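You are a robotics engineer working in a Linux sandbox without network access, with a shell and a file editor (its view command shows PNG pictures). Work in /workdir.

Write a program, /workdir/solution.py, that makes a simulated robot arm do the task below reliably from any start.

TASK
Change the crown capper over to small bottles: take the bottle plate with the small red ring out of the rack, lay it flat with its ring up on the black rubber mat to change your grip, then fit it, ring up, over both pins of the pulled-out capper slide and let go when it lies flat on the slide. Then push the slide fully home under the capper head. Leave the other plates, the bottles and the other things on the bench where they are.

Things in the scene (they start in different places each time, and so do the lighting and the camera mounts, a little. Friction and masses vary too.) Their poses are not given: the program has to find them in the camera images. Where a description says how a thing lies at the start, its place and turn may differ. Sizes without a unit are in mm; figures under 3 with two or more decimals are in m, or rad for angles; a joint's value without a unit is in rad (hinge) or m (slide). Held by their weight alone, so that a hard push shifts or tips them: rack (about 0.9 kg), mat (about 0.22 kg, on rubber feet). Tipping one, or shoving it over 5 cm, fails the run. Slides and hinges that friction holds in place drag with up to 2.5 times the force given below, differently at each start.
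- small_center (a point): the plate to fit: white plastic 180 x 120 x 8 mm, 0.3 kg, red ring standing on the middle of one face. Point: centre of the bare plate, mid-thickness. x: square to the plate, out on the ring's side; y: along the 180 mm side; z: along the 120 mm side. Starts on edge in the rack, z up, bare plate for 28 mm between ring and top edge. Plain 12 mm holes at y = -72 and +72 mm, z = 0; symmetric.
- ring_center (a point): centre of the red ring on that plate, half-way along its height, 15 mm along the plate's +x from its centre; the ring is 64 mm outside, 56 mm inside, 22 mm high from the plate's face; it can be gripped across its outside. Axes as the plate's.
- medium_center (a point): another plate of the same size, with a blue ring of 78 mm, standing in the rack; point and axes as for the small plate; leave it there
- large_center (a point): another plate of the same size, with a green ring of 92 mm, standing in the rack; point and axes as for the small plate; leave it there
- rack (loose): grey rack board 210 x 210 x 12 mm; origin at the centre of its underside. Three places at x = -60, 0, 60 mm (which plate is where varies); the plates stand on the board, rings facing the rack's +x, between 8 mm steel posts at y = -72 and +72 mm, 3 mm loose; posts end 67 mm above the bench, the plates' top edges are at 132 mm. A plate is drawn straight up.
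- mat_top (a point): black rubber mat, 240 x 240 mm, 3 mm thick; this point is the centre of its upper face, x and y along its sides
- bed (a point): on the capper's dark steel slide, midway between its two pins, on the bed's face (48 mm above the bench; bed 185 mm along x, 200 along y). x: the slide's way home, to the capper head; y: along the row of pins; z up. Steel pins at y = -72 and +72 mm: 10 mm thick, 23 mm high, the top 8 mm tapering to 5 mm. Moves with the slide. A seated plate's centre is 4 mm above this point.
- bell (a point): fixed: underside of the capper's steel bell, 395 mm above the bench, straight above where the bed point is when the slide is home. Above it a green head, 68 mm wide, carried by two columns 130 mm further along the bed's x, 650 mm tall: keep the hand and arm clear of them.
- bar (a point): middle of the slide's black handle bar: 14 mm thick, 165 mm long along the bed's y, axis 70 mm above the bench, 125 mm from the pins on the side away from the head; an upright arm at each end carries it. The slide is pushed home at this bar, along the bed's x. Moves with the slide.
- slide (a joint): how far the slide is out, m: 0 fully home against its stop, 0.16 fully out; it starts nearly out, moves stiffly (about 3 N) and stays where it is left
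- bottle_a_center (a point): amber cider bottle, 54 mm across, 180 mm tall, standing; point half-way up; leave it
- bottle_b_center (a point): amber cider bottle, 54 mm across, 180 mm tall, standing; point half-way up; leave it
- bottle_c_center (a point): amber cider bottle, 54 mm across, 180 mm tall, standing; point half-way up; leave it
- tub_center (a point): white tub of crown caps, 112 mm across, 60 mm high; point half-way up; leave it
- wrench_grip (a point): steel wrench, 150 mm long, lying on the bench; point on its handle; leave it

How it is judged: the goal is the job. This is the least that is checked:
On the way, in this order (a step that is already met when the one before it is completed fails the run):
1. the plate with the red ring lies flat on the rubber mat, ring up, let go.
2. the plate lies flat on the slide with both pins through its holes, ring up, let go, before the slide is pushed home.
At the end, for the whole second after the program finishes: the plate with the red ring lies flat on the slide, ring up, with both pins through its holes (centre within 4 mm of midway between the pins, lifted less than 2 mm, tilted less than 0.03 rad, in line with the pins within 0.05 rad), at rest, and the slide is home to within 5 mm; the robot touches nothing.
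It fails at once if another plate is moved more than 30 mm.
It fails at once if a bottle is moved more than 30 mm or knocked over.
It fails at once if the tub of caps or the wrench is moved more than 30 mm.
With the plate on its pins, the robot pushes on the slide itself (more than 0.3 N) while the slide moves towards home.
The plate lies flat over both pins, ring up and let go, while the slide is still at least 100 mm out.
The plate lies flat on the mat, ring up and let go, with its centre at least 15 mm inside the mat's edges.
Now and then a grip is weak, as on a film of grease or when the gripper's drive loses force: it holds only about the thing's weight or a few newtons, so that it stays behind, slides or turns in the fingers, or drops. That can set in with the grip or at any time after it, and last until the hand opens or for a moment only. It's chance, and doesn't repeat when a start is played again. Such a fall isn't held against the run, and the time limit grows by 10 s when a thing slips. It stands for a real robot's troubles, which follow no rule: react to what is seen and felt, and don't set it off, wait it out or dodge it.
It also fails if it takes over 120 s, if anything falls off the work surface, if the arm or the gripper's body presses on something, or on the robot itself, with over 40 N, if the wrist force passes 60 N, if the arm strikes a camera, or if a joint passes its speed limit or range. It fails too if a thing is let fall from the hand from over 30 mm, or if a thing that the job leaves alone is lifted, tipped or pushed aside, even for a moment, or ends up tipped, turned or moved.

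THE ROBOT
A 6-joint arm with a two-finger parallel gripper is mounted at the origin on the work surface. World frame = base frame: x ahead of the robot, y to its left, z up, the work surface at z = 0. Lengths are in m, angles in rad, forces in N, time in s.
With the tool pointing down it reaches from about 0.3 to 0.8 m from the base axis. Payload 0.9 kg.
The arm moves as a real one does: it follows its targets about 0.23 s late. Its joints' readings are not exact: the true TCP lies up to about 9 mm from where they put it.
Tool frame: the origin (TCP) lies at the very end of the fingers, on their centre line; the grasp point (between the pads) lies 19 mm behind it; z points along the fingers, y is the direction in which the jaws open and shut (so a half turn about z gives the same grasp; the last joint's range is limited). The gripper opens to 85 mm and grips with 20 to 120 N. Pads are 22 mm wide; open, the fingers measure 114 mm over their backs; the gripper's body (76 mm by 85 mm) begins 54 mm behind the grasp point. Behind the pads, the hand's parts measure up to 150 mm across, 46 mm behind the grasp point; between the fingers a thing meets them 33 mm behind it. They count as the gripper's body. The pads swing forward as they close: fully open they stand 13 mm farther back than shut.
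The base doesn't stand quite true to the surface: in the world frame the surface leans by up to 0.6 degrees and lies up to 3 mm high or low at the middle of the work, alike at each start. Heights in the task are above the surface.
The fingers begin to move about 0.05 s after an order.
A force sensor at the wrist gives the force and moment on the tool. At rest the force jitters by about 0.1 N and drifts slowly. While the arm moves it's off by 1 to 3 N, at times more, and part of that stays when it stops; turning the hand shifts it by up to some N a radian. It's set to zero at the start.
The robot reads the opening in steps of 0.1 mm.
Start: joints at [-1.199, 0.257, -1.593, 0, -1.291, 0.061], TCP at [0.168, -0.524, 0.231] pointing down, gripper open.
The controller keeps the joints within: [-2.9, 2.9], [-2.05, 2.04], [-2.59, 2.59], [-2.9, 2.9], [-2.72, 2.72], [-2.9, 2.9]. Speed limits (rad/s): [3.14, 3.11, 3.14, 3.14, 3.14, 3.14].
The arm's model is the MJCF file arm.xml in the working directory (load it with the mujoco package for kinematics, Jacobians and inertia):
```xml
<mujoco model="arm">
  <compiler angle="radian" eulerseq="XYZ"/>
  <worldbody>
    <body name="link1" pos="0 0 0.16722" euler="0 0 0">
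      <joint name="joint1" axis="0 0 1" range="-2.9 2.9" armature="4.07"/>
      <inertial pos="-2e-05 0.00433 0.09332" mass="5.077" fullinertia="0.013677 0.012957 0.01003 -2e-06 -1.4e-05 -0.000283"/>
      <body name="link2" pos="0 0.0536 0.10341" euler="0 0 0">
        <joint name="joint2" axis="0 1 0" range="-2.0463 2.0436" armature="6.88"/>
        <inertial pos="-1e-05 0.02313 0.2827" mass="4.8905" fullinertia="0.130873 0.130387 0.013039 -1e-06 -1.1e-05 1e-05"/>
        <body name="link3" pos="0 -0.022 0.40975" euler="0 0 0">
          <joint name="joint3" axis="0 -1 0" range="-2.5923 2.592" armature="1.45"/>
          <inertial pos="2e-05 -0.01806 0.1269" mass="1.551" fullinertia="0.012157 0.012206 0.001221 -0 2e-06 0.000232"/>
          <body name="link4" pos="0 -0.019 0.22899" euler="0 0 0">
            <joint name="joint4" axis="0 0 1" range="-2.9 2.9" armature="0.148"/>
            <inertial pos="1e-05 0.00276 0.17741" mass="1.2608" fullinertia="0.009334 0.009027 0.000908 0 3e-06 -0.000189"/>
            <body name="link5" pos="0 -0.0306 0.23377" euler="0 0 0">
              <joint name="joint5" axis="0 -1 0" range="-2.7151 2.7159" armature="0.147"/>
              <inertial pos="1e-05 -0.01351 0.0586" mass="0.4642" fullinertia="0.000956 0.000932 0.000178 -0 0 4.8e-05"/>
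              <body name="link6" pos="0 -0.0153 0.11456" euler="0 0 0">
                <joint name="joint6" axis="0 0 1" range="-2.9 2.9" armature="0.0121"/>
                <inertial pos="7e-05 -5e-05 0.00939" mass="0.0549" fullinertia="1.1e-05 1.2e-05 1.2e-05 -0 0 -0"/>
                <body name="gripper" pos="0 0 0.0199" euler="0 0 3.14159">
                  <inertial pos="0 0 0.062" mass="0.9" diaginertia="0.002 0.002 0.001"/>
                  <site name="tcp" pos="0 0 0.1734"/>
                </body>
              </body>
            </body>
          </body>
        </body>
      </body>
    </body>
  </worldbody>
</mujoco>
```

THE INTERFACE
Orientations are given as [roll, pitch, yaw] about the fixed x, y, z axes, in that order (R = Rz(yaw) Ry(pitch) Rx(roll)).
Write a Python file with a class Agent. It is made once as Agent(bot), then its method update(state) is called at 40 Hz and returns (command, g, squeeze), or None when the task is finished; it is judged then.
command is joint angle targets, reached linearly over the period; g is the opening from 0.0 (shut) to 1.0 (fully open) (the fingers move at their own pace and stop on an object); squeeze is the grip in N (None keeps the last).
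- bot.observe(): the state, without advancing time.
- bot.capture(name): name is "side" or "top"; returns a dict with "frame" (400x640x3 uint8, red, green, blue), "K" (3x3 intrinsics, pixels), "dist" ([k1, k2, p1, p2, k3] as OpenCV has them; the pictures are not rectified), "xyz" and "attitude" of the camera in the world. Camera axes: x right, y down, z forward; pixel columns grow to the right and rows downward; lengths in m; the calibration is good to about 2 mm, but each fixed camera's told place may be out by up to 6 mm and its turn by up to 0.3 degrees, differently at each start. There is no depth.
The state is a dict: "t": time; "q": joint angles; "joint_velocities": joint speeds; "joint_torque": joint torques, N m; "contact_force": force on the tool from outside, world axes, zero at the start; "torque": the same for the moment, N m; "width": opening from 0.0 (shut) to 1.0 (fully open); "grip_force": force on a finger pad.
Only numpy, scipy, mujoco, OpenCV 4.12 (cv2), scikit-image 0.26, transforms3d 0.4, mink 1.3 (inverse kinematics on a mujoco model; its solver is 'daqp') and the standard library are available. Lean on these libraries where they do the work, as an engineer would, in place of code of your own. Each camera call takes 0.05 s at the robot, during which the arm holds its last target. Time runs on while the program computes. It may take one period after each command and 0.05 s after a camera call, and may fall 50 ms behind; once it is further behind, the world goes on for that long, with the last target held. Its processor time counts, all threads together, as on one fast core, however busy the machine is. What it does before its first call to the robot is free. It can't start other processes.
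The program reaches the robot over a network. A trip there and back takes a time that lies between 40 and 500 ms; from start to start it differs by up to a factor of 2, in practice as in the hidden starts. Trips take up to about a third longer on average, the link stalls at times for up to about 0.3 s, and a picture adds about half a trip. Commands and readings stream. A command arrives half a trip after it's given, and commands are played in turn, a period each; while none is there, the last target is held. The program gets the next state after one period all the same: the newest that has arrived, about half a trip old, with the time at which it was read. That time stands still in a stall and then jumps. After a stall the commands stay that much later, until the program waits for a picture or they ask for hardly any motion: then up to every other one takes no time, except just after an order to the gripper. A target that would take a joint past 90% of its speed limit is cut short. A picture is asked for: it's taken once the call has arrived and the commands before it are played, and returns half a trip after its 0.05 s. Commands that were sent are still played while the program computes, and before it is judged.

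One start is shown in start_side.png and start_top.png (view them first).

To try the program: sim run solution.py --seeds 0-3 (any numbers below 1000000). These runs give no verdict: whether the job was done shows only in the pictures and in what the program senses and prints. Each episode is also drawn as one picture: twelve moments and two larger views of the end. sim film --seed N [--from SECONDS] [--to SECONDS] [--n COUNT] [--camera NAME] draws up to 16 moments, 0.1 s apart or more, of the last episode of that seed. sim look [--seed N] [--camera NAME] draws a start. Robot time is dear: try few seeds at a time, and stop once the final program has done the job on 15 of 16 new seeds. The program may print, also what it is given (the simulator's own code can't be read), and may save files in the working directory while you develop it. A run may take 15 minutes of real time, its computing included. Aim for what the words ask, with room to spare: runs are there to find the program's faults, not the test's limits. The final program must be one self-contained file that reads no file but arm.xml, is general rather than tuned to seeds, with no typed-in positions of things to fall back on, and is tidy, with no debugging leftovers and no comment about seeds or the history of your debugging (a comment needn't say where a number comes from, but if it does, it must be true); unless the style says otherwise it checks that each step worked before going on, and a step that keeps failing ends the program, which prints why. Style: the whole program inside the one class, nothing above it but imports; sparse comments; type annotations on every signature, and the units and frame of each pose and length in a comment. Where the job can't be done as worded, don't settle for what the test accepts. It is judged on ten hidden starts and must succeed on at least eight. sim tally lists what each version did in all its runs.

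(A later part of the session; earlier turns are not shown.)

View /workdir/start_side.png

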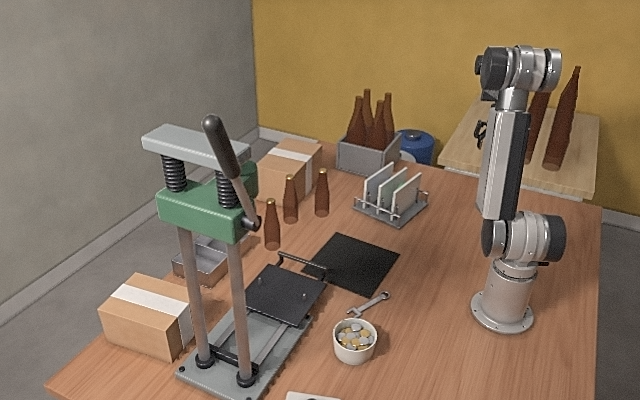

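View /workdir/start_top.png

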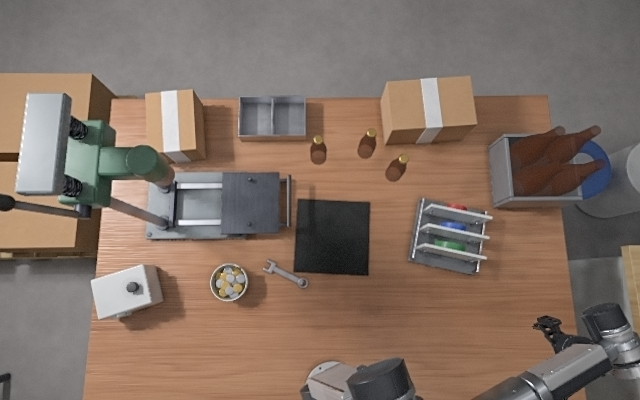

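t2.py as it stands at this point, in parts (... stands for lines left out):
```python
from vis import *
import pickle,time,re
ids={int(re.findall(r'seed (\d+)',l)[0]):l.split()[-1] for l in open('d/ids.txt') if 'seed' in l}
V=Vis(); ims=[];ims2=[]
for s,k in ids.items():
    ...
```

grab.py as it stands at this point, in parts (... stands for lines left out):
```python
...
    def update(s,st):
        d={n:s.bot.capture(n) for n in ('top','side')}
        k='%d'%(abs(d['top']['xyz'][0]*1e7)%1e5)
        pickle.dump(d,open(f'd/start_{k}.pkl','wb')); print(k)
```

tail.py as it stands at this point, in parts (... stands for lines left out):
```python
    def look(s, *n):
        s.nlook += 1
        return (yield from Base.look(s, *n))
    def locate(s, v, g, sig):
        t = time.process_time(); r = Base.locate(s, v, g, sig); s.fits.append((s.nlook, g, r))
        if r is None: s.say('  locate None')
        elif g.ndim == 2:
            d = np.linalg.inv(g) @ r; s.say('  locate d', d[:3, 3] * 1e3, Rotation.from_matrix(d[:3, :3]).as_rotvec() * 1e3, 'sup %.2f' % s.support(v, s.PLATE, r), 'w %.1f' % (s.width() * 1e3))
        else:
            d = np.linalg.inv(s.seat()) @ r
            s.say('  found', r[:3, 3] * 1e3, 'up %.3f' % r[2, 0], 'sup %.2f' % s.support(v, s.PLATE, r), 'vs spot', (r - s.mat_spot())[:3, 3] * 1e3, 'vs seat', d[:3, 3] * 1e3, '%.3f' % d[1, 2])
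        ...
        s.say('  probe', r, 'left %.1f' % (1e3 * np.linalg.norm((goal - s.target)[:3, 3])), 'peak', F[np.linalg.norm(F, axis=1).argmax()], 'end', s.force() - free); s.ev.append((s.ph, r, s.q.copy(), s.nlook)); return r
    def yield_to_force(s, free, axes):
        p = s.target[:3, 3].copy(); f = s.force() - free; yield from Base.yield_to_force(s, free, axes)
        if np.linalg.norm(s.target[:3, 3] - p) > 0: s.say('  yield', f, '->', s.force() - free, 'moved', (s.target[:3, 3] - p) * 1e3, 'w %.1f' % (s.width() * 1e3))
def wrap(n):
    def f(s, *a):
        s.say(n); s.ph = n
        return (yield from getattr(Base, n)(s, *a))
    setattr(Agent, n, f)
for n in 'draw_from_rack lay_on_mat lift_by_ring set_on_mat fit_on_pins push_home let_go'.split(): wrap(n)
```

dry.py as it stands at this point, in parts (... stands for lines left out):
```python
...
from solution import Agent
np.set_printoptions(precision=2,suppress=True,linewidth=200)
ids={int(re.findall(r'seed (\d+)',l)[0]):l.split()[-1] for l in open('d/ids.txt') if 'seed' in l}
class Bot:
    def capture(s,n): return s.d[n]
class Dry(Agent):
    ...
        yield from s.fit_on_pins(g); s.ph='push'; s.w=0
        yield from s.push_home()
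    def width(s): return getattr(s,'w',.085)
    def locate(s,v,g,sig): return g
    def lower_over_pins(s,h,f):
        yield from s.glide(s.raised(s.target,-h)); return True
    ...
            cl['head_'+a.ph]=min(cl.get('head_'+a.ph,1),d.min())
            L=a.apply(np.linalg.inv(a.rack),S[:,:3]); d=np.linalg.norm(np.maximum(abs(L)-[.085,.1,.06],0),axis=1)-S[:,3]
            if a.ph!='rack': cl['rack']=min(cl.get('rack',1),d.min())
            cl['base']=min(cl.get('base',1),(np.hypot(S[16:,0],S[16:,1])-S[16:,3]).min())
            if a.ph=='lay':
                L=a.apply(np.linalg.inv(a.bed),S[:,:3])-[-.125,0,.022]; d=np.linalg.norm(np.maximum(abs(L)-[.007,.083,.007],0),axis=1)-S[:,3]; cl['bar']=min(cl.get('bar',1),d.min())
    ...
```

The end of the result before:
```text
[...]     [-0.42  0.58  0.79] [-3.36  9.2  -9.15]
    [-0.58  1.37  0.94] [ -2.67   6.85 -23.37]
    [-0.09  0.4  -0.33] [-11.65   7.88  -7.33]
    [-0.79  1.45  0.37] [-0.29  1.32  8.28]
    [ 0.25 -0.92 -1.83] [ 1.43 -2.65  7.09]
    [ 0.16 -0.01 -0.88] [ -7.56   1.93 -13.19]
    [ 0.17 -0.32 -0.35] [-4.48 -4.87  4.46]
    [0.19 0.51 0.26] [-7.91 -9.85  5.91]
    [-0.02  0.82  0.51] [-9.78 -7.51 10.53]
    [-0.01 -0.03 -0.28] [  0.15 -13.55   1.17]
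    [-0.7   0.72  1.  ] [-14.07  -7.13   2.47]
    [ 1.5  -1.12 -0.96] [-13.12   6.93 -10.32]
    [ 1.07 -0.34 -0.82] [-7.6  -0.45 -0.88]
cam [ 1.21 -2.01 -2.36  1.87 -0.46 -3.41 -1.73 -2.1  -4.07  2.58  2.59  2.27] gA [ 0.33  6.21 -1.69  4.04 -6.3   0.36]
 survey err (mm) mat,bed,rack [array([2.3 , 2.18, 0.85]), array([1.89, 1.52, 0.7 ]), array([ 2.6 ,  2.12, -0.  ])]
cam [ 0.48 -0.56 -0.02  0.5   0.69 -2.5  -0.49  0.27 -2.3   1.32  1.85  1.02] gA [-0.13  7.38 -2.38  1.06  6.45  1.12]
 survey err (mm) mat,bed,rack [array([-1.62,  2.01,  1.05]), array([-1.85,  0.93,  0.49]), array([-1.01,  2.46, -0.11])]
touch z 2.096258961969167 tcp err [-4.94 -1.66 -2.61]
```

```bash
cd /workdir; python - <<'E'
s=open('solution.py').read()
s=s.replace("np.array([0, 0.009, -0.006, 0, 0, 0])","np.array([-0.0091, 0.0011, -0.0067, 0.0041, 0.0012, -0.004])")
s=s.replace("BENCH_XYZ = (0.0, 0.0, -0.003)","BENCH_XYZ = (0.0, 0.0, 0.0011)").replace("BENCH_ROTVEC = (-0.008, 0.0, 0.0)","BENCH_ROTVEC = (-0.0074, 0.0035, 0.0)")
s=s.replace("""        return points, uv + shift""","""        shift -= 0.18 * np.sign(change[:, 1:-1].sum(2))[best]  # the brighter side looks larger
        return points, uv + shift""")
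open('solution.py','w').write(s)
E
cat > t4.py <<'E'
from show import *
import re
ids={int(re.findall(r'seed (\d+)',l)[0]):l.split()[-1] for l in open('d/ids.txt') if 'seed' in l}
class B:
    def capture(s,n): return s.d[n]
class A(Agent):
    def fit(s,*a,**k):
        r=Agent.fit(s,*a,**k); s.last=r; return r
strips=[]
for sd,k in ids.items():
    b=B(); b.d=pickle.load(open(f'd/start_{k}.pkl','rb')); a=A(b); a.q=np.array([-1.199,0.257,-1.593,0,-1.291,0.061]); a.target=a.fk(a.q); a.state=dict(q=a.q,width=1)
    g=a.look('top','side')
    try:
        while True: next(g)
    except StopIteration as e: v=e.value
    P=a.survey(v); poses,vs=a.last
    im,xyz=a.rectify(vs[0],a.bed@a.pose((.2,0,-.005)),(.3,.04),.001); pr=im.mean((0,2)); strips.append(im)
    i=150+np.argmin(np.diff(cv2.GaussianBlur(pr,(0,0),1.5).ravel())[150:230])
    rel=[np.linalg.inv(poses[3])@p for p in (poses[2],poses[4])]
    print(sd,'stop',i+50,[r[:2,3]*1e3 for r in rel],np.array([r[1,0]*1e3 for r in rel]),'lean',np.array([p[2,0]*1e3 for p in poses[2:]]),'z',np.array([p[2,3]*1e3 for p in poses]),[round(float(a.support(vs,s,p)),2) for s,p in zip([a.MAT,a.BED]+3*[a.PLATE],poses)])
cv2.imwrite('d/z.png',np.vstack(strips)[...,::-1].clip(0,255).astype(np.uint8))
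E
python t4.py; python -c "
from show import *
L=load('39161')['log']
for r in L[::12]:
  if 0.004<r[13]<.07 and r[14]<r[13]-.003: print('%.1f w%.1f f%.0f'%(r[0],r[13]*1e3,r[15]),end=' | ')
"
```

```text
0 stop 222 [array([-60.1,  -0. ]), array([60.3, -0.5])] [ 0.4 -0.3] lean [-0.8  2.7  4.7] z [ 3.  48.  72.1 71.9 72. ] [1.0, 0.88, 0.84, 0.92, 0.9]
1 stop 236 [array([-60.3,   0.3]), array([59.6, -0.9])] [-3.  -2.9] lean [-1.3  0.2  1.8] z [ 2.6 47.5 71.9 72.  72. ] [0.92, 0.76, 0.86, 0.89, 0.87]
2 stop 221 [array([-60.1,   1.4]), array([60.3,  0.1])] [ 6.6 -1.1] lean [8.2 6.3 7.2] z [ 3.4 47.8 72.1 72.1 72.1] [0.96, 0.94, 0.84, 0.85, 0.86]
3 stop 214 [array([-62.9,   3. ]), array([54.8,  7.9])] [-3.8 -5.1] lean [41.4 88.8  4.4] z [ 3.6 47.6 71.9 72.  72. ] [0.94, 0.86, 0.76, 0.71, 0.89]
4 stop 219 [array([-56.6,   0.7]), array([60.1, -2. ])] [ 8.5 -1.9] lean [62.   0.6  1.6] z [ 2.6 47.6 72.1 72.  71.9] [0.98, 0.85, 0.7, 0.91, 0.86]
5 stop 231 [array([-59.9,   0.5]), array([60.,  0.])] [0.2 0.2] lean [-1.2 -3.2  0.9] z [ 2.7 47.8 71.9 72.  72.1] [0.99, 0.9, 0.87, 0.83, 0.79]
6 stop 245 [array([-60.1,  -0.2]), array([60.2,  0.3])] [ 1.3 -1. ] lean [6.1 5.8 4.4] z [ 3.5 47.7 71.9 72.1 72.2] [0.9, 0.87, 0.93, 0.94, 0.94]
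7 stop 216 [array([-56.6,  -1.5]), array([60.2, -1.1])] [11. -2.] lean [59.6  4.5  4. ] z [ 3.2 48.  72.1 72.1 72. ] [1.0, 0.87, 0.59, 0.91, 0.92]
8 stop 225 [array([-60.,  -0.]), array([60.1,  0.3])] [-0.3 -4.7] lean [8.9 4.7 3.8] z [ 3.3 47.6 72.2 72.1 72.1] [0.98, 0.9, 0.88, 0.88, 0.85]
9 stop 242 [array([-59.8,  -0.3]), array([59.8,  0.1])] [-1.4 -2.1] lean [4.2 2.9 1.1] z [ 1.3 50.1 71.9 71.9 72. ] [0.98, 0.75, 0.83, 0.83, 0.79]
10 stop 221 [array([-56. ,  -5.8]), array([60. , -1.4])] [ 0.4 -1.9] lean [71.   5.4  5.5] z [ 3.2 47.7 72.1 72.  72. ] [0.96, 0.84, 0.7, 0.84, 0.88]
11 stop 212 [array([-63.1,   0.9]), array([56.1,  1.9])] [ 1.1 -4.2] lean [15.2 62.1 -3.2] z [ 3.  47.8 72.1 72.1 71.9] [1.0, 0.85, 0.94, 0.69, 0.85]
12 stop 222 [array([-61.6,   8.1]), array([61.1,  8.5])] [-6.3 15.8] lean [-4.5 10.6 24. ] z [ 2.5 48.  72.  72.1 72. ] [0.94, 0.89, 0.95, 0.98, 0.77]
13 stop 232 [array([-57.8,  -4.8]), array([60.2, -0.2])] [ 3.9 -1.1] lean [40.3 -1.4  0.5] z [ 3.3 48.1 72.1 72.  72. ] [0.79, 0.9, 0.74, 0.86, 0.85]
14 stop 240 [array([-60.1,   0.7]), array([59.8,  0.8])] [2.  5.5] lean [-1.1 -0.4  2. ] z [ 3.  48.1 72.1 72.  72.3] [1.0, 0.86, 0.87, 0.86, 0.82]
15 stop 238 [array([-54.7,  -2.6]), array([60.3,  0.2])] [1.2 2.2] lean [83.9 -3.9 -7.2] z [ 3.2 47.8 71.9 72.3 72. ] [0.97, 0.83, 0.63, 0.9, 0.8]
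16 stop 240 [array([-60. ,  -0.2]), array([60. ,  0.4])] [3.1 3.3] lean [ 2.6 -3.2 -1.1] z [ 2.7 47.6 72.2 72.2 72.2] [0.99, 0.89, 0.88, 0.83, 0.82]
17 stop 219 [array([-56.6,  -6.7]), array([60. , -1.1])] [ 0.1 -2.1] lean [61.7  5.1  5.7] z [ 3.1 47.7 72.1 72.  72.2] [0.89, 0.84, 0.7, 0.9, 0.91]
18 stop 244 [array([-60.1,  -0.6]), array([59.7, -0.2])] [-3.7 -5.7] lean [7.4 2.1 2.3] z [ 2.5 47.6 71.9 71.8 72. ] [0.94, 0.9, 0.83, 0.81, 0.83]
19 stop 218 [array([-60. ,   0.6]), array([60.2, -0.2])] [ 1.  -3.4] lean [ 9.3  9.9 10.8] z [ 2.6 48.1 71.9 72.  72.1] [0.98, 0.81, 0.85, 0.8, 0.83]
20 stop 221 [array([-58.6,  -3.5]), array([60.1, -2.1])] [ 5.3 -4.2] lean [33.4  4.7 -0.2] z [ 3.8 47.9 71.8 72.1 72.2] [1.0, 0.82, 0.82, 0.87, 0.85]
21 stop 228 [array([-60.5,  -5.2]), array([57.4, -1. ])] [-6.4 -7.6] lean [41.1 43.2  8. ] z [ 3.5 48.3 71.9 72.  72.1] [0.99, 0.8, 0.76, 0.57, 0.8]
22 stop 247 [array([-60.1,   0.6]), array([60.1, -0.1])] [ 0.4 -2.7] lean [ 3.2 -0.2  0.9] z [ 3.3 48.1 71.9 72.1 72.1] [0.83, 0.77, 0.92, 0.93, 0.92]
23 stop 226 [array([-56.8,  -3.6]), array([60.3, -0. ])] [ 2.3 -0. ] lean [60.3  4.2  7.4] z [ 2.9 48.1 72.1 72.1 72.1] [0.99, 0.86, 0.69, 0.85, 0.88]
2.0 w38.6 f0 | 6.2 w32.0 f0 | 6.5 w23.3 f0 | 7.1 w14.0 f0 | 7.4 w6.3 f78 | 7.7 w6.3 f79 | 8.0 w6.6 f69 | 8.3 w6.6 f69 | 8.6 w6.6 f69 | 8.9 w6.6 f69 | 9.2 w6.6 f69 | 9.4 w6.6 f69 | 9.8 w6.6 f69 | 10.1 w6.6 f69 | 10.4 w6.6 f69 | 10.7 w6.6 f67 | 11.0 w6.6 f67 | 11.7 w6.6 f67 | 12.0 w6.6 f67 | 12.3 w6.4 f67 | 12.6 w6.4 f68 | 12.8 w6.4 f67 | 13.2 w6.4 f68 | 13.5 w6.4 f68 | 13.8 w6.4 f68 | 14.1 w6.4 f68 | 14.4 w6.4 f68 | 14.7 w6.4 f68 | 15.0 w6.4 f68 | 15.3 w6.4 f68 | 15.6 w6.4 f68 | 16.6 w6.4 f68 | 16.9 w6.4 f68 | 17.2 w6.4 f68 | 17.6 w6.4 f68 | 17.8 w6.4 f68 | 18.1 w6.4 f68 | 18.4 w6.4 f68 | 18.7 w6.4 f68 | 19.0 w6.4 f69 | 29.4 w63.8 f24 | 29.8 w61.9 f77 | 30.1 w61.9 f79 | 30.3 w61.5 f87 | 30.6 w61.5 f87 | 30.9 w61.5 f87 | 31.3 w61.5 f87 | 31.6 w61.5 f87 | 31.8 w61.5 f87 | 32.2 w61.5 f87 | 32.4 w61.5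 f87 | 32.7 w61.5 f87 | 33.0 w61.5 f87 | 33.4 w61.5 f87 | 33.7 w61.5 f87 | 33.9 w61.5 f87 | 34.2 w61.5 f88 | 34.6 w61.5 f88 | 34.8 w61.5 f88 | 41.6 w62.3 f60 | 42.0 w61.7 f73 | 42.2 w61.5 f77 | 42.6 w61.0 f87 | 42.8 w61.0 f87 | 43.1 w61.0 f87 | 43.4 w61.0 f87 | 43.7 w61.0 f87 | 44.1 w61.0 f87 | 44.4 w61.0 f87 | 44.7 w61.0 f87 | 44.9 w61.0 f87 | 45.2 w61.0 f88 | 45.5 w61.0 f88 | 45.8 w61.0 f88 | 46.2 w61.0 f88 | 46.5 w61.0 f89 | 46.8 w61.0 f89 | 58.5 w68.6 f3 | 58.9 w62.2 f73 | 59.2 w62.2 f74 | 59.5 w61.6 f87 | 59.8 w61.6 f87 | 60.1 w61.6 f87 | 60.4 w61.6 f87 | 60.7 w61.6 f87 | 61.0 w61.6 f87 | 61.3 w61.6 f87 | 61.6 w61.6 f87 | 61.9 w61.6 f87 | 62.2 w61.6 f87 | 62.5 w61.6 f87 | 62.8 w61.6 f87 | 63.1 w61.6 f87 | 63.4 w61.6 f87 | 63.7 w61.6 f87 | 64.0 w61.6 f87 | 76.2 w63.1 f47 | 76.5 w62.0 f74 | 76.8 w61.9 f78 | 77.1 w61.3 f87 | 77.4 w61.3 f87 | 77.7 w61.3 f87 | 78.0 w61.3 f87 | 78.3 w61.3 f87 | 78.6 w61.3 f87 | 78.9 w61.3 f87 | 79.2 w61.3 f87 | 79.5 w61.3 f87 | 79.8 w61.3 f87 | 80.1 w61.3 f87 | 80.4 w61.3 f87 | 80.7 w61.3 f87 | 81.0 w61.3 f87 | 81.3 w61.3 f87 | 81.6 w61.3 f88 | 81.9 w61.3 f88 | 88.8 w62.2 f73 | 89.1 w62.0 f74 | 89.4 w61.6 f84 | 89.7 w61.5 f87 | 90.0 w61.5 f87 | 90.3 w61.5 f87 | 90.6 w61.5 f87 | 90.9 w61.5 f87 | 91.2 w61.5 f87 | 91.5 w61.5 f87 | 91.8 w61.5 f87 | 92.1 w61.5 f87 | 92.4 w61.5 f87 | 92.7 w61.5 f87 | 93.8 w61.5 f87 | 94.1 w61.5 f87 | 94.3 w61.5 f87 | 95.4 w61.5 f87 | 95.7 w61.5 f87 | 96.0 w61.5 f87 | 96.3 w61.5 f87 | 96.6 w61.5 f87 | 96.9 w61.5 f87 | 97.2 w61.5 f87 | 97.5 w61.5 f87 | 97.8 w61.5 f87 | 98.1 w61.5 f87 | 98.3 w61.5 f87 | 98.7 w61.5 f87 | 99.0 w61.5 f87 | 99.3 w61.5 f87 | 99.6 w61.5 f87 | 99.9 w61.5 f87 | 100.2 w61.5 f87 | 100.4 w61.5 f87 | 100.8 w61.5 f87 | 101.1 w61.5 f87 | 101.4 w61.5 f87 | 101.7 w61.5 f87 | 102.0 w61.5 f87 | 102.3 w61.5 f88 | 102.6 w61.5 f88 | 102.9 w61.5 f88 | 106.4 w67.2 f0 | 106.7 w21.5 f0 |
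```

View /workdir/d/z.png

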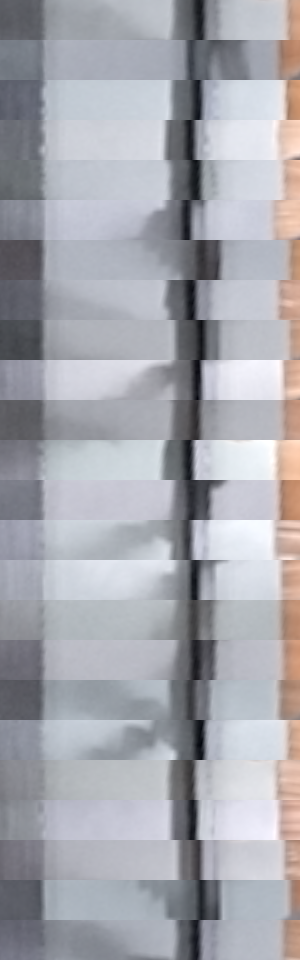

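```bash
cd /workdir; python - <<'E'
s=open('solution.py').read()
def between(a,b,new):
    global s
    i=s.index(a); j=s.index(b,i); s=s[:i]+new+s[j:]
def rep(a,b):
    global s
    assert s.count(a)==1,(a,s.count(a)); s=s.replace(a,b)
between("    # Boxes in their own frames","    # Heights above",'''    # Things as boxes, in their own frames: half sizes (m), the boxes' centres (m), and RGB
    # weights that rank the thing above its surroundings.
    PLATE = dict(half=np.array([0.004, 0.09, 0.06]), mids=[(0, 0, 0)], tint=(-0.2, 0.4, 0.8))
    RACK = dict(PLATE, mids=[(-0.06, 0, 0), (0, 0, 0), (0.06, 0, 0)])
    MAT = dict(half=np.array([0.12, 0.12, 0.0015]), mids=[(0, 0, -0.0015)], tint=(-1.5, 0, 0.5))
    BED = dict(half=np.array([0.0925, 0.1, 0.005]), mids=[(0, 0, -0.005)], tint=(-1.7, 0, 0.7))

''')
rep("    # Tilts (rad)","    # Grips (N). The fingers advance as they squeeze, so a supported ring is taken gently.\n    GENTLE, FIRM = 25.0, 70.0\n    # Tilts (rad)")
rep("self.opening, self.squeeze = self.OPEN, 40.0","self.opening, self.squeeze = self.OPEN, self.GENTLE")
between("    def change_over","    # ---- Geometry of the job",'''    def change_over(self) -> Task:
        self.q = np.array(self.state["q"])
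        self.target = self.fk(self.q)  # commanded TCP pose
        plate = self.survey((yield from self.look("top", "side")))
        was_on_mat = False
        for _ in range(6):
            was_on_mat = was_on_mat or self.is_on_mat(plate)
            if was_on_mat and self.is_seated(plate):
                yield from self.push_home()
                return
            if plate[2, 0] > 0.75:
                grasp = yield from self.lift_by_ring(plate)
                if grasp is not None:
                    plate = yield from (self.fit_on_pins if was_on_mat else self.set_on_mat)(grasp)
            elif abs(plate[2, 2]) > 0.9:
                grasp = yield from self.draw_from_rack(plate)
                plate = yield from self.lay_on_mat(grasp)
            else:
                raise RuntimeError("the plate lies so that it cannot be gripped")
            plate = yield from self.find_released_plate(plate)
        raise RuntimeError("the plate keeps failing to reach its place")

    def draw_from_rack(self, plate: np.ndarray) -> Task:
        """Lifts the standing plate by its top edge; returns its pose in the tool frame."""
        if plate[2, 2] < 0:
            plate = plate @ self.pose(rotvec=(np.pi, 0, 0))
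        grasp = self.edge_grasp(self.BITE)
        grip = plate @ np.linalg.inv(grasp)
        self.opening = 0.032
        yield from self.travel(self.raised(grip, 0.03))
        for _ in range(4):
            yield from self.settle(0.002)
            free = self.force()
            if (yield from self.probe(grip, 0.025, 6.0, free)):
                yield from self.glide(self.raised(self.target, 0.04))
                raise RuntimeError("the fingers are blocked on their way over the plate's edge")
            for opening in (0.014, 0.0):
                yield from self.grip(opening, self.FIRM, 0.06)
                yield from self.yield_to_force(free, grip[:3, 1:2])
            grip = self.target
            if self.holds(0.008) and self.is_firm():
                yield from self.glide(self.raised(grip, 0.025), 0.08)
                views = yield from self.look("side")
                seen = self.locate(views, self.target @ grasp, (0.002, 0.001, 0.012, 0.01, 0.005, 0.005))
                slid = 0.0 if seen is None else (self.target @ grasp - seen)[2, 3]
                if self.holds(0.008):
                    if self.is_firm() and slid < 0.008:
                        yield from self.glide(self.raised(self.target, 0.115), 0.2)
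                        return grasp
                    yield from self.probe(grip, 0.008, 5.0, self.force())
            print("The grip on the plate's edge is weak: gripping again")
            yield from self.grip(0.032, self.GENTLE)
        raise RuntimeError("the plate keeps staying behind in the rack")

    def lay_on_mat(self, grasp: np.ndarray) -> Task:
        """Rests the far edge on the mat, then lowers the near edge on the lower finger.

        Returns the pose in which the plate should now lie.
        """
        spot = self.mat_spot()
        hinge = spot @ self.pose((0.06, 0, 0), (0, self.LAY_TILT, 0))  # the plate's far edge
        tilted = hinge @ self.pose((-0.06, 0, 0.004)) @ self.FLAT
        hover = self.raised(tilted @ np.linalg.inv(grasp), 0.025)
        yield from self.glide(self.raised(hover, 0.12), via=self.raised(hover, 0.22))
        if self.holds(0.008):
            yield from self.glide(hover, 0.2)
            views = yield from self.look("top", "side")
        if not self.holds(0.008):
            print("The plate has dropped from the fingers")
            return spot @ self.pose((0, 0, 0.004)) @ self.FLAT
        seen = self.locate(views, self.target @ grasp, (0.002, 0.008, 0.012, 0.15, 0.01, 0.01))
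        free = self.force()
        if seen is not None:
            # Between the pads the plate can only slide in its plane and turn about the jaws' axis.
            seen = np.linalg.inv(self.target) @ seen
            turn = Rotation.from_matrix(seen[:3, :3] @ grasp[:3, :3].T).as_rotvec()[1]
            grasp = self.pose(rotvec=(0, turn, 0)) @ grasp
            grasp[:3, 3] = seen[:3, 3] * (1, 0, 1)
            yield from self.glide(self.raised(tilted @ np.linalg.inv(grasp), 0.005), 0.06)
        yield from self.probe(self.raised(tilted @ np.linalg.inv(grasp), -0.006), 0.005, 2.5, free)

        gap, depth = 0.022, 0.012  # m: opening; how far up the lower pad the plate's edge rests
        side = (np.linalg.inv(spot) @ self.target)[1, 3]
        lower_tip = spot @ self.pose(
            (depth * np.cos(self.EXIT_TILT) - 0.059, side, 0.003 + self.FINGER * np.cos(self.EXIT_TILT)),
            (0, self.EXIT_TILT, 0))
        low = (lower_tip @ self.pose((0.06 + self.tip_setback(gap), 0, gap / 2))
               @ self.FLAT @ np.linalg.inv(self.edge_grasp(0.0)))
        yield from self.grip(gap, self.GENTLE, 0.05)
        yield from self.glide(low, 0.035, 0.3)
        yield from self.glide(self.shifted(low, -0.035 * spot[:3, 0]), 0.04)
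        yield from self.pause(0.15)
        yield from self.glide(self.shifted(self.target, (0, 0, 0.09) - 0.02 * spot[:3, 0]))
        return spot @ self.pose((0, 0, 0.004)) @ self.FLAT

    def lift_by_ring(self, plate: np.ndarray) -> Task:
        """Returns the plate's pose in the tool frame, or None if the grip failed."""
        if plate[:3, 2] @ self.bed[:3, 0] > 0:
            plate = plate @ self.pose(rotvec=(np.pi, 0, 0))
        grip = (self.leaning(plate @ self.FLAT.T @ self.pose((0, 0, 0.0095)), self.RING_LEAN)
                @ self.pose((0, 0, self.tip_setback(0.064))))
        self.opening = self.OPEN
        yield from self.travel(self.shifted(grip, 0.02 * plate[:3, 0]))
        yield from self.settle(0.002)
        if not (yield from self.probe(grip, 0.025, 6.0, self.force())):
            yield from self.grip(0.05, self.GENTLE, 0.07)
            grasp = np.linalg.inv(grip) @ plate
            if self.holds(0.064):
                yield from self.glide(self.raised(grip, 0.008))
                yield from self.pause(0.15)
                self.squeeze = self.FIRM
                yield from self.glide(self.raised(grip, max(self.CARRY_Z - plate[2, 3], 0.05)), 0.12)
                yield from self.settle(0.015)
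                if self.holds(0.064) and self.is_firm():
                    return grasp
                yield from self.set_down(grip)
        print("The grip on the ring failed")
        yield from self.let_go()
        return None

    def set_on_mat(self, grasp: np.ndarray) -> Task:
        """Returns the pose in which the plate should now lie."""
        plate = self.mat_spot() @ self.pose((0, 0, 0.004)) @ self.FLAT
        rest = plate @ np.linalg.inv(grasp)
        yield from self.glide(self.raised(rest, self.target[2, 3] - rest[2, 3]), 0.25)
        yield from self.set_down(rest)
        yield from self.let_go()
        return plate

    def set_down(self, rest: np.ndarray) -> Task:
        """Lowers the plate, if still held by its ring, until it touches down near TCP pose `rest`."""
        if self.holds(0.064):
            yield from self.glide(self.raised(rest, 0.016), 0.15)
            yield from self.settle(0.001)
        if self.holds(0.064):
            yield from self.probe(self.raised(rest, -0.002), 0.005, 2.5, self.force())

    def fit_on_pins(self, grasp: np.ndarray) -> Task:
        """Returns the pose in which the plate should now lie."""
        hover = self.PIN_HEIGHT + 0.006  # m, the plate's underside above the bed
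        above = self.raised(self.seat(), self.CARRY_Z - self.seat()[2, 3])
        yield from self.glide(above @ np.linalg.inv(grasp), 0.25)
        # Where to aim on successive tries (m, bed frame).
        for aim in ((0, 0), (0, 0), (0.003, 0), (-0.003, 0), (0, 0.003), (0, -0.003)):
            goal = self.shifted(self.seat(), self.bed[:3, :3] @ (*aim, hover))
            grasp = yield from self.line_up(goal, grasp)
            if grasp is None:
                print("The plate has dropped from the fingers")
                break
            free = self.force()
            yield from self.glide(goal @ np.linalg.inv(grasp), 0.03)
            if (yield from self.lower_over_pins(hover, free)):
                break
            print("The plate caught on the pins: lining it up again")
        else:
            raise RuntimeError("the plate does not go over the pins")
        yield from self.let_go()
        return self.seat()

    def line_up(self, goal: np.ndarray, grasp: np.ndarray) -> Task:
        """Brings the held plate to `goal` by sight; returns its pose in the tool frame, if held."""
        for _ in range(3):
            if not self.holds(0.064):
                return None
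            yield from self.glide(goal @ np.linalg.inv(grasp), 0.08)
            views = yield from self.look("top", "side")
            seen = self.locate(views, goal, (0.001, 0.005, 0.005, 0.04, 0.008, 0.008), 0.75)
            if seen is None:
                seen = self.locate(views, goal, (0.008, 0.008, 0.01, 0.1, 0.15, 0.04))
            if seen is None:
                break
            grasp = np.linalg.inv(self.target) @ seen
            offset, turn = self.difference(goal, seen)
            if offset < 0.005 and turn < 0.04:
                break
        return grasp if self.holds(0.064) else None

    def lower_over_pins(self, hover: float, free: np.ndarray) -> Task:
        """Lowers the plate by about `hover` (m); returns whether it came to rest on the bed."""
        seat_z = self.target[2, 3] - hover
        sideways = np.eye(3)[:, :2]
        # Height above the seat to reach (m) and speed (m/s): slow where a contact is due.
        stages = [(self.PIN_HEIGHT - 0.009, 0.005), (0.005, 0.008), (-0.006, 0.003)]
        snags = 0
        while stages and snags < 3:
            height, speed = stages[0]
            goal = self.raised(self.target, seat_z + height - self.target[2, 3])
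            stopped = yield from self.probe(goal, speed, 5.0, free, wait=len(stages) != 2)
            if stopped and self.target[2, 3] - seat_z < 0.005:
                return True
            if stopped:
                snags += 1
            else:
                stages.pop(0)
            yield from self.yield_to_force(free, sideways)
        return not stages

    def push_home(self) -> Task:
        home = self.bed[:3, 0]
        run_up = 0.016  # m, from the fingers' side to the bar's
        behind_bar = (-self.BAR_X - run_up - 0.016, 0, self.BAR_Z - self.BED_Z - 0.014)  # bed frame
        start = self.leaning(self.bed @ self.pose(behind_bar), self.PUSH_LEAN)
        self.opening = 0.0
        yield from self.travel(self.raised(start, 0.04))
        yield from self.glide(start, 0.08)
        yield from self.settle(0.002)
        nearly = self.shifted(start, (run_up + self.STROKE - 0.025) * home)
        if not (yield from self.probe(nearly, 0.04, 18.0, self.force())):
            if not (yield from self.probe(self.shifted(nearly, 0.04 * home), 0.007, 8.0, self.force())):
                raise RuntimeError("the slide met no stop")
        pushed = (self.target - start)[:3, 3] @ home - run_up
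        yield from self.glide(self.shifted(self.target, -0.03 * home), 0.08)
        yield from self.glide(self.shifted(self.target, (0, 0, 0.08) - 0.08 * home))
        views = yield from self.look("top", "side")
        plate = self.locate(views, self.shifted(self.seat(), pushed * home),
                            (0.001, 0.003, 0.008, 0.02, 0.005, 0.005))
        if plate is None or (plate - self.bed)[:3, 3] @ home < self.STROKE - 0.02:
            raise RuntimeError("the plate is not seen under the capper head")
        print(f"Done at {self.state['t']:.1f} s: plate fitted, slide home")

    def find_released_plate(self, expected: np.ndarray) -> Task:
        """Returns the plate's pose; if it isn't lying as expected, the hand clears the view."""
        views = yield from self.look("top", "side")
        plate = self.locate(views, expected, (0.0002, 0.012, 0.012, 0.1, 0.001, 0.001), 0.7)
        if plate is not None and (self.is_on_mat(plate) or self.is_seated(plate)):
            return plate
        bearing = np.arctan2(self.rack[1, 3], self.rack[0, 3]) - 0.25
        down = Rotation.from_euler("xz", (np.pi, -np.pi / 2)).as_rotvec()
        yield from self.travel(self.pose(rotvec=(0, 0, bearing)) @ self.pose((0.38, 0, 0.22), down))
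        plate = self.find_plate((yield from self.look("top", "side")))
        if plate is None:
            raise RuntimeError("the plate is not to be seen lying ring up or standing in the rack")
        return plate

    def let_go(self) -> Task:
        yield from self.grip(self.OPEN, self.GENTLE)
        yield from self.glide(self.raised(self.target, 0.07))

''')
between("    def is_on_mat","    # ---- Motion",'''    def leaning(self, frame: np.ndarray, lean: float) -> np.ndarray:
        """TCP pose at a frame's origin: pointing down, jaws along its y, leaning back from its x."""
        half_turn = np.pi * (self.bed[:3, 1] @ self.bed[:3, 3] < 0)  # keeps the last joint mid-range
        return frame @ self.pose(rotvec=Rotation.from_euler("zxy", (half_turn, np.pi, -lean)).as_rotvec())

    def is_on_mat(self, plate: np.ndarray) -> bool:
        x, y, z = self.apply(np.linalg.inv(self.mat), plate[:3, 3])
        return max(abs(x), abs(y)) < 0.095 and z < 0.008 and plate[2, 0] > np.cos(0.04)

    def is_seated(self, plate: np.ndarray) -> bool:
        local = np.linalg.inv(self.bed) @ plate
        return (np.linalg.norm(local[:2, 3]) < 0.007 and local[2, 3] < 0.008
                and local[2, 0] > np.cos(0.04) and abs(local[0, 1]) < 0.05)

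    def holds(self, thickness: float) -> bool:
        """Whether the fingers have stopped on something about this thick (m)."""
        return abs(self.width() - thickness) < 0.005

    def is_firm(self) -> bool:
        return self.state["grip_force"] > 0.55 * self.FIRM

''')
between("    def travel","    def probe",'''    def travel(self, goal: np.ndarray) -> Task:
        """Moves the empty hand to `goal` from above, over the rack if that is on the way."""
        way = np.linspace(self.target[:2, 3], goal[:2, 3], 10)
        past_rack = np.linalg.norm(way - self.rack[:2, 3], axis=1).min() < 0.2
        z = max(self.RACK_TOP_Z + 0.07 if past_rack else 0.0, self.target[2, 3], goal[2, 3] + 0.03)
        if self.target[2, 3] < z - 0.04:
            yield from self.glide(self.raised(self.target, z - self.target[2, 3]))
        above = self.raised(goal, z - goal[2, 3])
        if past_rack and goal[2, 3] < self.RACK_TOP_Z:
            yield from self.glide(above)
            yield from self.glide(goal)
        else:
            yield from self.glide(goal, via=above)

''')
rep("if size < 3.0:","if size < 3.5:"); rep("min(size / 8e3, 0.002)","min(size / 4e3, 0.002)")
between("    def easier_turn","    # ---- Vision","")
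rep("yield from self.settle(0.001)\n        shots","yield from self.settle(0.0015)\n        shots")
rep("def settle(self, tolerance: float = 0.0004) -> Task:\n",'def settle(self, tolerance: float) -> Task:\n        """Waits until the TCP is within `tolerance` (m) of its target."""\n')
between("        plates, red = self.find_rack(top)","    def find_panel",'''        rack, slot = self.find_rack(top)
        shapes, sigmas = [self.MAT, self.BED, self.RACK], 3 * [(0.01, 0.01, 0.0005, 0.001, 0.001, 0.05)]
        poses, _ = self.fit([top], shapes, [mat, bed, rack], sigmas, (3, 2, 1.5))
        poses, views = self.fit(views, shapes, poses, sigmas, (4, 3, 2, 1.2, 1.2),
                                3 * (0.003,) + 3 * (0.0025,))
        self.cameras = {view["name"]: view["pose"] for view in views}
        for name, shape, pose in zip(("mat", "slide", "rack"), shapes, poses):
            if self.support(views, shape, pose) < 0.4:
                raise RuntimeError(f"the {name} cannot be made out in the pictures")
        self.mat, self.bed, self.rack = poses
        self.slot = self.rack @ self.pose(self.RACK["mids"][slot])
        return self.slot

''')
rep('''-> tuple[list[np.ndarray], int]:
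        """Rough poses of the three standing plates, and which of them has the red ring."""''','''-> tuple[np.ndarray, int]:
        """Rough pose of the rack's middle plate, and which of the three has the red ring."""''')
between("                    plate = self.pose(xyz[behind_ring]","        return found\n\n    def find_plate",'''                    plate = self.pose(xyz[behind_ring][at] - (0, 0, 0.06), (0, 0, yaw))
                    best, found = score[at], (plate @ self.pose((0.06 * (1 - red), 0, 0)), red)
''')
between("    def find_plate","    def likeness",'''    def find_plate(self, views: list[dict]) -> Optional[np.ndarray]:
        """The red-ringed plate's pose, standing at its place in the rack or lying ring up."""
        ring = self.find_ring(views[0], 0.0)
        if ring is None:
            return None
        ray = ring - views[0]["pose"][:3, 3]
        guesses = [self.pose(ring + ray / ray[2] * (z + 0.015) - (0, 0, 0.015), (0, 0, yaw)) @ self.FLAT
                   for z in np.arange(0.007, 0.15, 0.015) for yaw in np.arange(0, np.pi, 0.13)]
        plate = self.locate(views, np.array(guesses), (0.006, 0.008, 0.008, 0.08, 0.15, 0.15), 0.6)
        if plate is None and np.linalg.norm((ring - self.slot[:3, 3])[:2]) < 0.08:
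            plate = self.locate(views, self.slot, (0.006, 0.004, 0.002, 0.01, 0.05, 0.03), 0.6)
        return plate

    def locate(self, views: list[dict], guesses: np.ndarray, sigma: Sequence[float],
               least_support: float = 0.5) -> Optional[np.ndarray]:
        """The plate's pose near the guesses; `sigma` is their spread (m, rad; plate frame)."""
        random = np.random.default_rng(0)
        poses = guesses.reshape(-1, 4, 4)
        for spread in (1.0, 1.0, 0.5, 0.25):
            elite = poses[np.argsort(-self.likeness(views, poses))[:30]]
            noise = spread * random.normal(size=(500, 6)) * sigma
            steps = np.tile(np.eye(4), (len(noise), 1, 1))
            steps[:, :3, :3], steps[:, :3, 3] = Rotation.from_rotvec(noise[:, 3:]).as_matrix(), noise[:, :3]
            poses = np.concatenate([elite, elite[np.arange(len(steps)) % len(elite)] @ steps])
        best = poses[self.likeness(views, poses).argmax()]
        prior = guesses if guesses.ndim == 2 else best
        (plate,), _ = self.fit(views, [self.PLATE], [prior], [sigma], (3, 2.5, 1.5, 1.2), start=best)
        return plate if self.support(views, self.PLATE, plate) > least_support else None

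''')
between("    def outline","        rays, centres",'''    def outline(self, view: dict, shape: dict, pose: np.ndarray) -> np.ndarray:
        """Points (m) on the silhouette that the arm leaves in view, in the thing's frame.

        With them come the directions along the edge and into the box.
        """
        eye, half, axes = view["pose"][:3, 3], shape["half"], np.eye(3)
        rows = []
        for mid, (i, j, k) in itertools.product(shape["mids"], ((0, 1, 2), (1, 2, 0), (2, 0, 1))):
            local = self.apply(np.linalg.inv(pose), eye) - mid
            for a, b in itertools.product((-1, 1), repeat=2):
                if half[i] > 0.02 and (a * local[j] > half[j]) != (b * local[k] > half[k]):
                    out = a * half[j] * axes[j] + b * half[k] * axes[k]
                    rows += [(mid + out + s * axes[i], axes[i], -out)
                             for s in np.linspace(0.008 - half[i], half[i] - 0.008, int(half[i] / 0.006))]
        rows = np.array(rows)
''')
rep("self.apply(pose, points) - eye, view","self.apply(pose, rows[:, 0]) - eye, view")
rep("        return points[clear], along[clear]","        return rows[clear].swapaxes(0, 1)")
rep("points, along = self.outline(view, shape, pose)","points, along, inward = self.outline(view, shape, pose)")
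rep('self.apply(pose, shape["mid"]))','self.apply(pose, points + inward))')
open('solution.py','w').write(s)

t=open('tail.py').read()
t=t.replace("def locate(s, v, g, sig):","def locate(s, v, g, sig, *k):").replace("Base.locate(s, v, g, sig)","Base.locate(s, v, g, sig, *k)")
t=t.replace("'w %.1f' % (s.width() * 1e3))\n        else","'w %.1f f %.0f' % (s.width() * 1e3, s.state['grip_force']))\n        else")
t=t.replace("push_home let_go","push_home")
open('tail.py','w').write(t)
t=open('t4.py').read()
t=t[:t.index("    im,xyz=")]+'''    print(sd,'z',np.array([p[2,3]*1e3 for p in poses]),'lean',np.array([p[2,0]*1e3 for p in poses]),[round(float(a.support(vs,s,p)),2) for s,p in zip([a.MAT,a.BED,a.RACK],poses)],P[:3,3]*1e3)
    rgb,xyz=a.rectify(vs[0],a.pose((.75,-.12,.18)),(.3,.4),.002); y=cv2.GaussianBlur(rgb[...,1]-rgb[...,2]+.5*(rgb[...,1]-rgb[...,0]),(0,0),3); Bt=[]
    for i in range(3):
        at=np.unravel_index(y.argmax(),y.shape); Bt.append(xyz[at][:2]); y[np.linalg.norm(xyz-xyz[at],axis=2)<.04]=-99
    strips.append(Bt)
print(np.array(strips).reshape(24,6)*1e3); pickle.dump(strips,open('d/bottles.pkl','wb'))
'''
open('t4.py','w').write(t)
t=open('dry.py').read()
t=t.replace("def locate(s,v,g,sig): return g","def locate(s,v,g,sig,*k): return g\n    def is_firm(s): return True")
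t=t.replace("            cl['base']","""            if a.ph=='lay' and a.target[2,3]>.06:
                pp=a.apply(a.target@a.edge_grasp(.023),np.array([[x,y,z] for x in(0,) for y in np.linspace(-.09,.09,7) for z in(-.06,0,.06)]))
                for bt in BT[sd]: cl['bottle']=min(cl.get('bottle',1),np.hypot(np.maximum(np.linalg.norm(pp[:,:2]-bt,axis=1)-.027,0),np.maximum(pp[:,2]-.18,0)).min())
                L=a.apply(np.linalg.inv(a.rack),pp); cl['p_rack']=min(cl.get('p_rack',1),np.linalg.norm(np.maximum(abs(L)-[.085,.1,.06],0),axis=1).min())
            cl['base']""").replace("class Bot:","BT=pickle.load(open('d/bottles.pkl','rb'))\nclass Bot:").replace("-.022*","-.018*")
open('dry.py','w').write(t)
E
python t4.py; python dry.py | grep -v Done
```

```text
0 z [ 3.  47.9 72. ] lean [0.1 0.1 0.4] [1.0, 0.88, 0.88] [ 528.  -336.7   72. ]
1 z [ 2.6 47.9 72. ] lean [-0.2  0.  -0.1] [0.94, 0.75, 0.88] [ 408.5 -320.6   72. ]
2 z [ 3.3 47.8 72.1] lean [0.1 0.2 1.2] [0.96, 0.94, 0.83] [ 540.1 -358.1   72.1]
3 z [ 3.5 47.7 71.9] lean [-0.1  0.1  1. ] [0.94, 0.86, 0.86] [ 542.9 -329.7   72. ]
4 z [ 2.9 47.8 71.9] lean [-0.4  0.1 -0. ] [0.98, 0.85, 0.89] [ 506.1 -324.5   71.9]
5 z [ 2.8 47.9 72. ] lean [-0.   0.4 -0.4] [0.99, 0.9, 0.83] [ 548.4 -337.9   72. ]
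6 z [ 3.4 47.7 72.2] lean [ 0.  -0.   1.1] [0.9, 0.85, 0.92] [ 492.9 -317.2   72.1]
7 z [ 3.2 48.  72. ] lean [-0.2  0.1  1.1] [1.0, 0.87, 0.88] [ 481.4 -398.    71.9]
8 z [ 3.3 47.7 72.2] lean [-0.1  0.4  1.1] [0.98, 0.9, 0.85] [ 511.3 -359.5   72.2]
9 z [ 1.9 49.1 72. ] lean [0.  0.1 0.3] [0.98, 0.68, 0.82] [ 508.6 -333.8   72. ]
10 z [ 3.3 47.8 71.8] lean [0.1 0.1 0.6] [0.97, 0.85, 0.88] [ 608.7 -320.7   71.9]
11 z [ 3.1 47.9 71.9] lean [ 0.   0.  -0.1] [1.0, 0.85, 0.88] [ 475.7 -358.7   71.9]
12 z [ 2.8 47.7 72.3] lean [-0.1  0.2 -0.1] [0.93, 0.87, 0.87] [ 465.3 -308.9   72.3]
13 z [ 3.2 48.  72.1] lean [0.3 0.2 0.1] [0.79, 0.9, 0.86] [ 461.7 -407.1   72.1]
14 z [ 3.1 48.  72.1] lean [-0.5  0.3 -0.1] [1.0, 0.77, 0.86] [ 609.7 -325.8   72.1]
15 z [ 3.2 47.8 72.1] lean [ 0.1  0.2 -0.7] [0.97, 0.82, 0.85] [ 441.6 -386.4   72.2]
16 z [ 2.8 47.8 72.4] lean [ 0.1  0.3 -0.2] [0.99, 0.88, 0.85] [ 578.8 -331.8   72.4]
17 z [ 3.2 47.8 72. ] lean [-0.   0.2  0.6] [0.88, 0.82, 0.88] [ 482.5 -402.9   71.9]
18 z [ 2.7 47.8 71.8] lean [0.2 0.1 0.5] [0.94, 0.9, 0.83] [ 497.7 -387.4   71.8]
19 z [ 2.8 48.  71.9] lean [-0.3  0.2  1.4] [0.97, 0.79, 0.83] [ 528.3 -357.5   71.9]
20 z [ 3.5 47.9 72. ] lean [0.  0.2 0.9] [1.0, 0.81, 0.82] [ 394.7 -397.5   71.9]
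21 z [ 3.4 48.1 71.9] lean [-0.   0.2  1.3] [0.99, 0.77, 0.83] [ 573.2 -320.4   72. ]
22 z [ 3.2 48.  72.1] lean [-0.   0.2  0.4] [0.83, 0.79, 0.92] [ 495.  -374.8   72.1]
23 z [ 3.  48.  72.1] lean [-0.2  0.1  0.5] [0.99, 0.86, 0.83] [ 574.7 -331.2   72.1]
[[ 714. -276.  818. -128.  836.  -22.]
 [ 790.  -34.  690. -176.  778. -142.]
 [ 600. -320.  746.  -78.  756.   60.]
 [ 752.  -32.  796. -110.  676. -236.]
 [ 710. -220.  778.  -94.  762.  -12.]
 [ 682. -226.  788.    2.  800. -124.]
 [ 616. -284.  766. -116.  802.   10.]
 [ 806.  -98.  798.   -8.  706. -284.]
 [ 702. -278.  808. -122.  800.    2.]
 [ 628. -320.  630. -280.  708. -152.]
 [ 710. -254.  740. -138.  778.  -38.]
 [ 714. -152.  772.  -46.  706. -256.]
 [ 812.   28.  770.  -86.  700. -190.]
 [ 750.   42.  744.  -98.  722. -274.]
 [ 792.    8.  778.  -80.  726. -238.]
 [ 736.   26.  752. -112.  708. -268.]
 [ 812.  -12.  714. -194.  804. -130.]
 [ 684. -214.  762. -122.  600. -320.]
 [ 716. -236.  786. -112.  800.   16.]
 [ 734. -230.  782. -126.  786.  -38.]
 [ 722. -198.  772.   -6.  768. -106.]
 [ 776.  -98.  718. -254.  812.   14.]
 [ 762.    2.  692. -226.  748.  -90.]
 [ 802.   40.  768. -114.  690. -236.]]
0 32.0 1.1 [-1.2  -0.18 -2.35 -0.01 -1.39 -1.21] [ 0.49  0.55 -1.32  1.58 -0.44  2.32] 1.9 {'p_rack': 20, 'head_fit': 64, 'head_push': 68} hd 0.68 0
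1 32.0 1.0 [-1.2  -0.18 -2.34 -0.01 -1.32 -1.24] [ 0.49  0.63 -1.43  1.89 -0.3   2.56] 2.0 {'rack': 36, 'p_rack': 20, 'head_fit': 52, 'head_push': 59} hd 0.63 10
2 32.2 0.9 [-1.2  -0.15 -2.34 -0.01 -1.41 -1.22] [ 0.48  0.58 -1.25  1.74 -0.37  2.45] 2.0 {'bottle': 18, 'p_rack': 21, 'head_fit': 62, 'head_push': 70} hd 0.54 0
3 32.0 1.2 [-1.2  -0.18 -2.36 -0.01 -1.39 -1.21] [ 0.42  0.55 -1.29  1.57 -0.44  2.32] 1.9 {'rack': 60, 'p_rack': 20, 'head_fit': 52, 'head_push': 60} hd 0.59 0
4 32.0 1.1 [-1.2  -0.14 -2.34 -0.01 -1.37 -1.22] [ 0.45  0.55 -1.4   1.74 -0.36  2.45] 2.0 {'rack': 67, 'p_rack': 20, 'head_fit': 61, 'head_push': 69} hd 0.52 0
5 32.2 1.0 [-1.2  -0.02 -2.24 -0.01 -1.41 -1.18] [ 0.42  0.59 -1.26  1.95 -0.29  2.59] 2.0 {'rack': 35, 'bottle': 30, 'p_rack': 20, 'head_fit': 57, 'head_push': 59} hd 0.46 0
6 31.7 1.1 [-1.2  -0.2  -2.36 -0.01 -1.35 -1.21] [ 0.43  0.54 -1.45  1.55 -0.45  2.31] 2.0 {'bottle': 66, 'p_rack': 21, 'head_fit': 55, 'head_push': 57} hd 0.72 29
7 32.2 1.2 [-1.2  -0.03 -2.26 -0.01 -1.38 -1.19] [ 0.5   0.58 -1.33  1.94 -0.29  2.58] 2.0 {'rack': 81, 'bottle': 76, 'p_rack': 21, 'head_fit': 61, 'head_push': 68} hd 0.4 0
8 32.2 0.9 [-1.2  -0.15 -2.34 -0.01 -1.39 -1.23] [ 0.4   0.55 -1.33  1.83 -0.33  2.52] 2.0 {'rack': 78, 'p_rack': 21, 'head_fit': 50, 'head_push': 58} hd 0.42 0
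9 32.1 1.2 [-1.2  -0.16 -2.33 -0.01 -1.37 -1.21] [ 0.49  0.58 -1.38  1.75 -0.36  2.45] 2.0 {'bottle': 62, 'p_rack': 20, 'head_fit': 53, 'head_push': 55} hd 0.68 0
10 32.4 1.1 [-1.2  -0.11 -2.35 -0.01 -1.46 -1.24] [ 0.44  0.68 -1.09  1.91 -0.29  2.57] 2.0 {'bottle': 63, 'p_rack': 21, 'head_fit': 59, 'head_push': 61} hd 0.52 2
11 31.7 1.1 [-1.2  -0.15 -2.34 -0.01 -1.36 -1.2 ] [ 0.47  0.55 -1.42  1.58 -0.44  2.33] 1.9 {'rack': 68, 'p_rack': 20, 'head_fit': 62, 'head_push': 67} hd 0.55 0
12 32.0 1.2 [-1.2  -0.13 -2.34 -0.01 -1.34 -1.23] [ 0.5   0.55 -1.53  1.89 -0.3   2.56] 2.0 {'rack': 33, 'p_rack': 20, 'head_fit': 62, 'head_push': 64} hd 0.6 8
13 31.7 1.2 [-1.2  -0.1  -2.29 -0.01 -1.38 -1.18] [ 0.39  0.56 -1.36  1.75 -0.38  2.44] 2.0 {'rack': 82, 'bottle': 80, 'p_rack': 20, 'head_fit': 55, 'head_push': 59} hd 0.59 62
14 32.6 1.2 [-1.2  -0.03 -2.28 -0.01 -1.46 -1.2 ] [ 0.52  0.68 -1.08  1.94 -0.29  2.58] 2.0 {'rack': 78, 'bottle': 62, 'p_rack': 20, 'head_fit': 54, 'head_push': 55} hd 0.45 0
15 32.0 1.1 [-1.2  -0.15 -2.36 -0.01 -1.36 -1.25] [ 0.49  0.54 -1.45  1.91 -0.28  2.58] 2.0 {'rack': 85, 'bottle': 82, 'p_rack': 20, 'head_fit': 63, 'head_push': 68} hd 0.44 0
16 32.1 1.2 [-1.2  -0.15 -2.34 -0.01 -1.43 -1.21] [ 0.4   0.63 -1.17  1.66 -0.4   2.39] 2.0 {'rack': 65, 'p_rack': 21, 'head_fit': 54, 'head_push': 58} hd 0.55 0
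17 31.7 1.3 [-1.2  -0.16 -2.35 -0.01 -1.39 -1.22] [ 0.33  0.54 -1.31  1.67 -0.4   2.4 ] 2.0 {'bottle': 41, 'p_rack': 21, 'head_fit': 52, 'head_push': 56} hd 0.56 20
18 32.3 1.2 [-1.2  -0.09 -2.3  -0.01 -1.39 -1.21] [ 0.52  0.57 -1.31  1.94 -0.28  2.58] 2.0 {'rack': 70, 'p_rack': 20, 'head_fit': 65, 'head_push': 73} hd 0.5 0
19 32.1 1.3 [-1.2  -0.22 -2.37 -0.01 -1.4  -1.22] [ 0.53  0.56 -1.28  1.57 -0.44  2.32] 2.0 {'p_rack': 20, 'head_fit': 65, 'head_push': 73} hd 0.76 0
20 32.1 1.2 [-1.2  -0.14 -2.32 -0.01 -1.34 -1.22] [ 0.53  0.55 -1.53  1.84 -0.33  2.52] 1.9 {'rack': 50, 'p_rack': 20, 'head_fit': 58, 'head_push': 63} hd 0.45 0
21 32.2 1.3 [-1.2  -0.07 -2.31 -0.01 -1.42 -1.22] [ 0.44  0.6  -1.21  1.93 -0.29  2.58] 2.0 {'rack': 56, 'bottle': 76, 'p_rack': 21, 'head_fit': 59, 'head_push': 61} hd 0.46 0
22 31.9 1.2 [-1.2  -0.13 -2.31 -0.01 -1.38 -1.19] [ 0.34  0.59 -1.34  1.69 -0.4   2.4 ] 2.0 {'rack': 70, 'p_rack': 20, 'head_fit': 48, 'head_push': 56} hd 0.57 74
23 32.3 1.3 [-1.2  -0.08 -2.33 -0.01 -1.43 -1.23] [ 0.42  0.62 -1.19  1.93 -0.28  2.58] 1.9 {'rack': 68, 'bottle': 48, 'p_rack': 20, 'head_fit': 59, 'head_push': 63} hd 0.44 0
```

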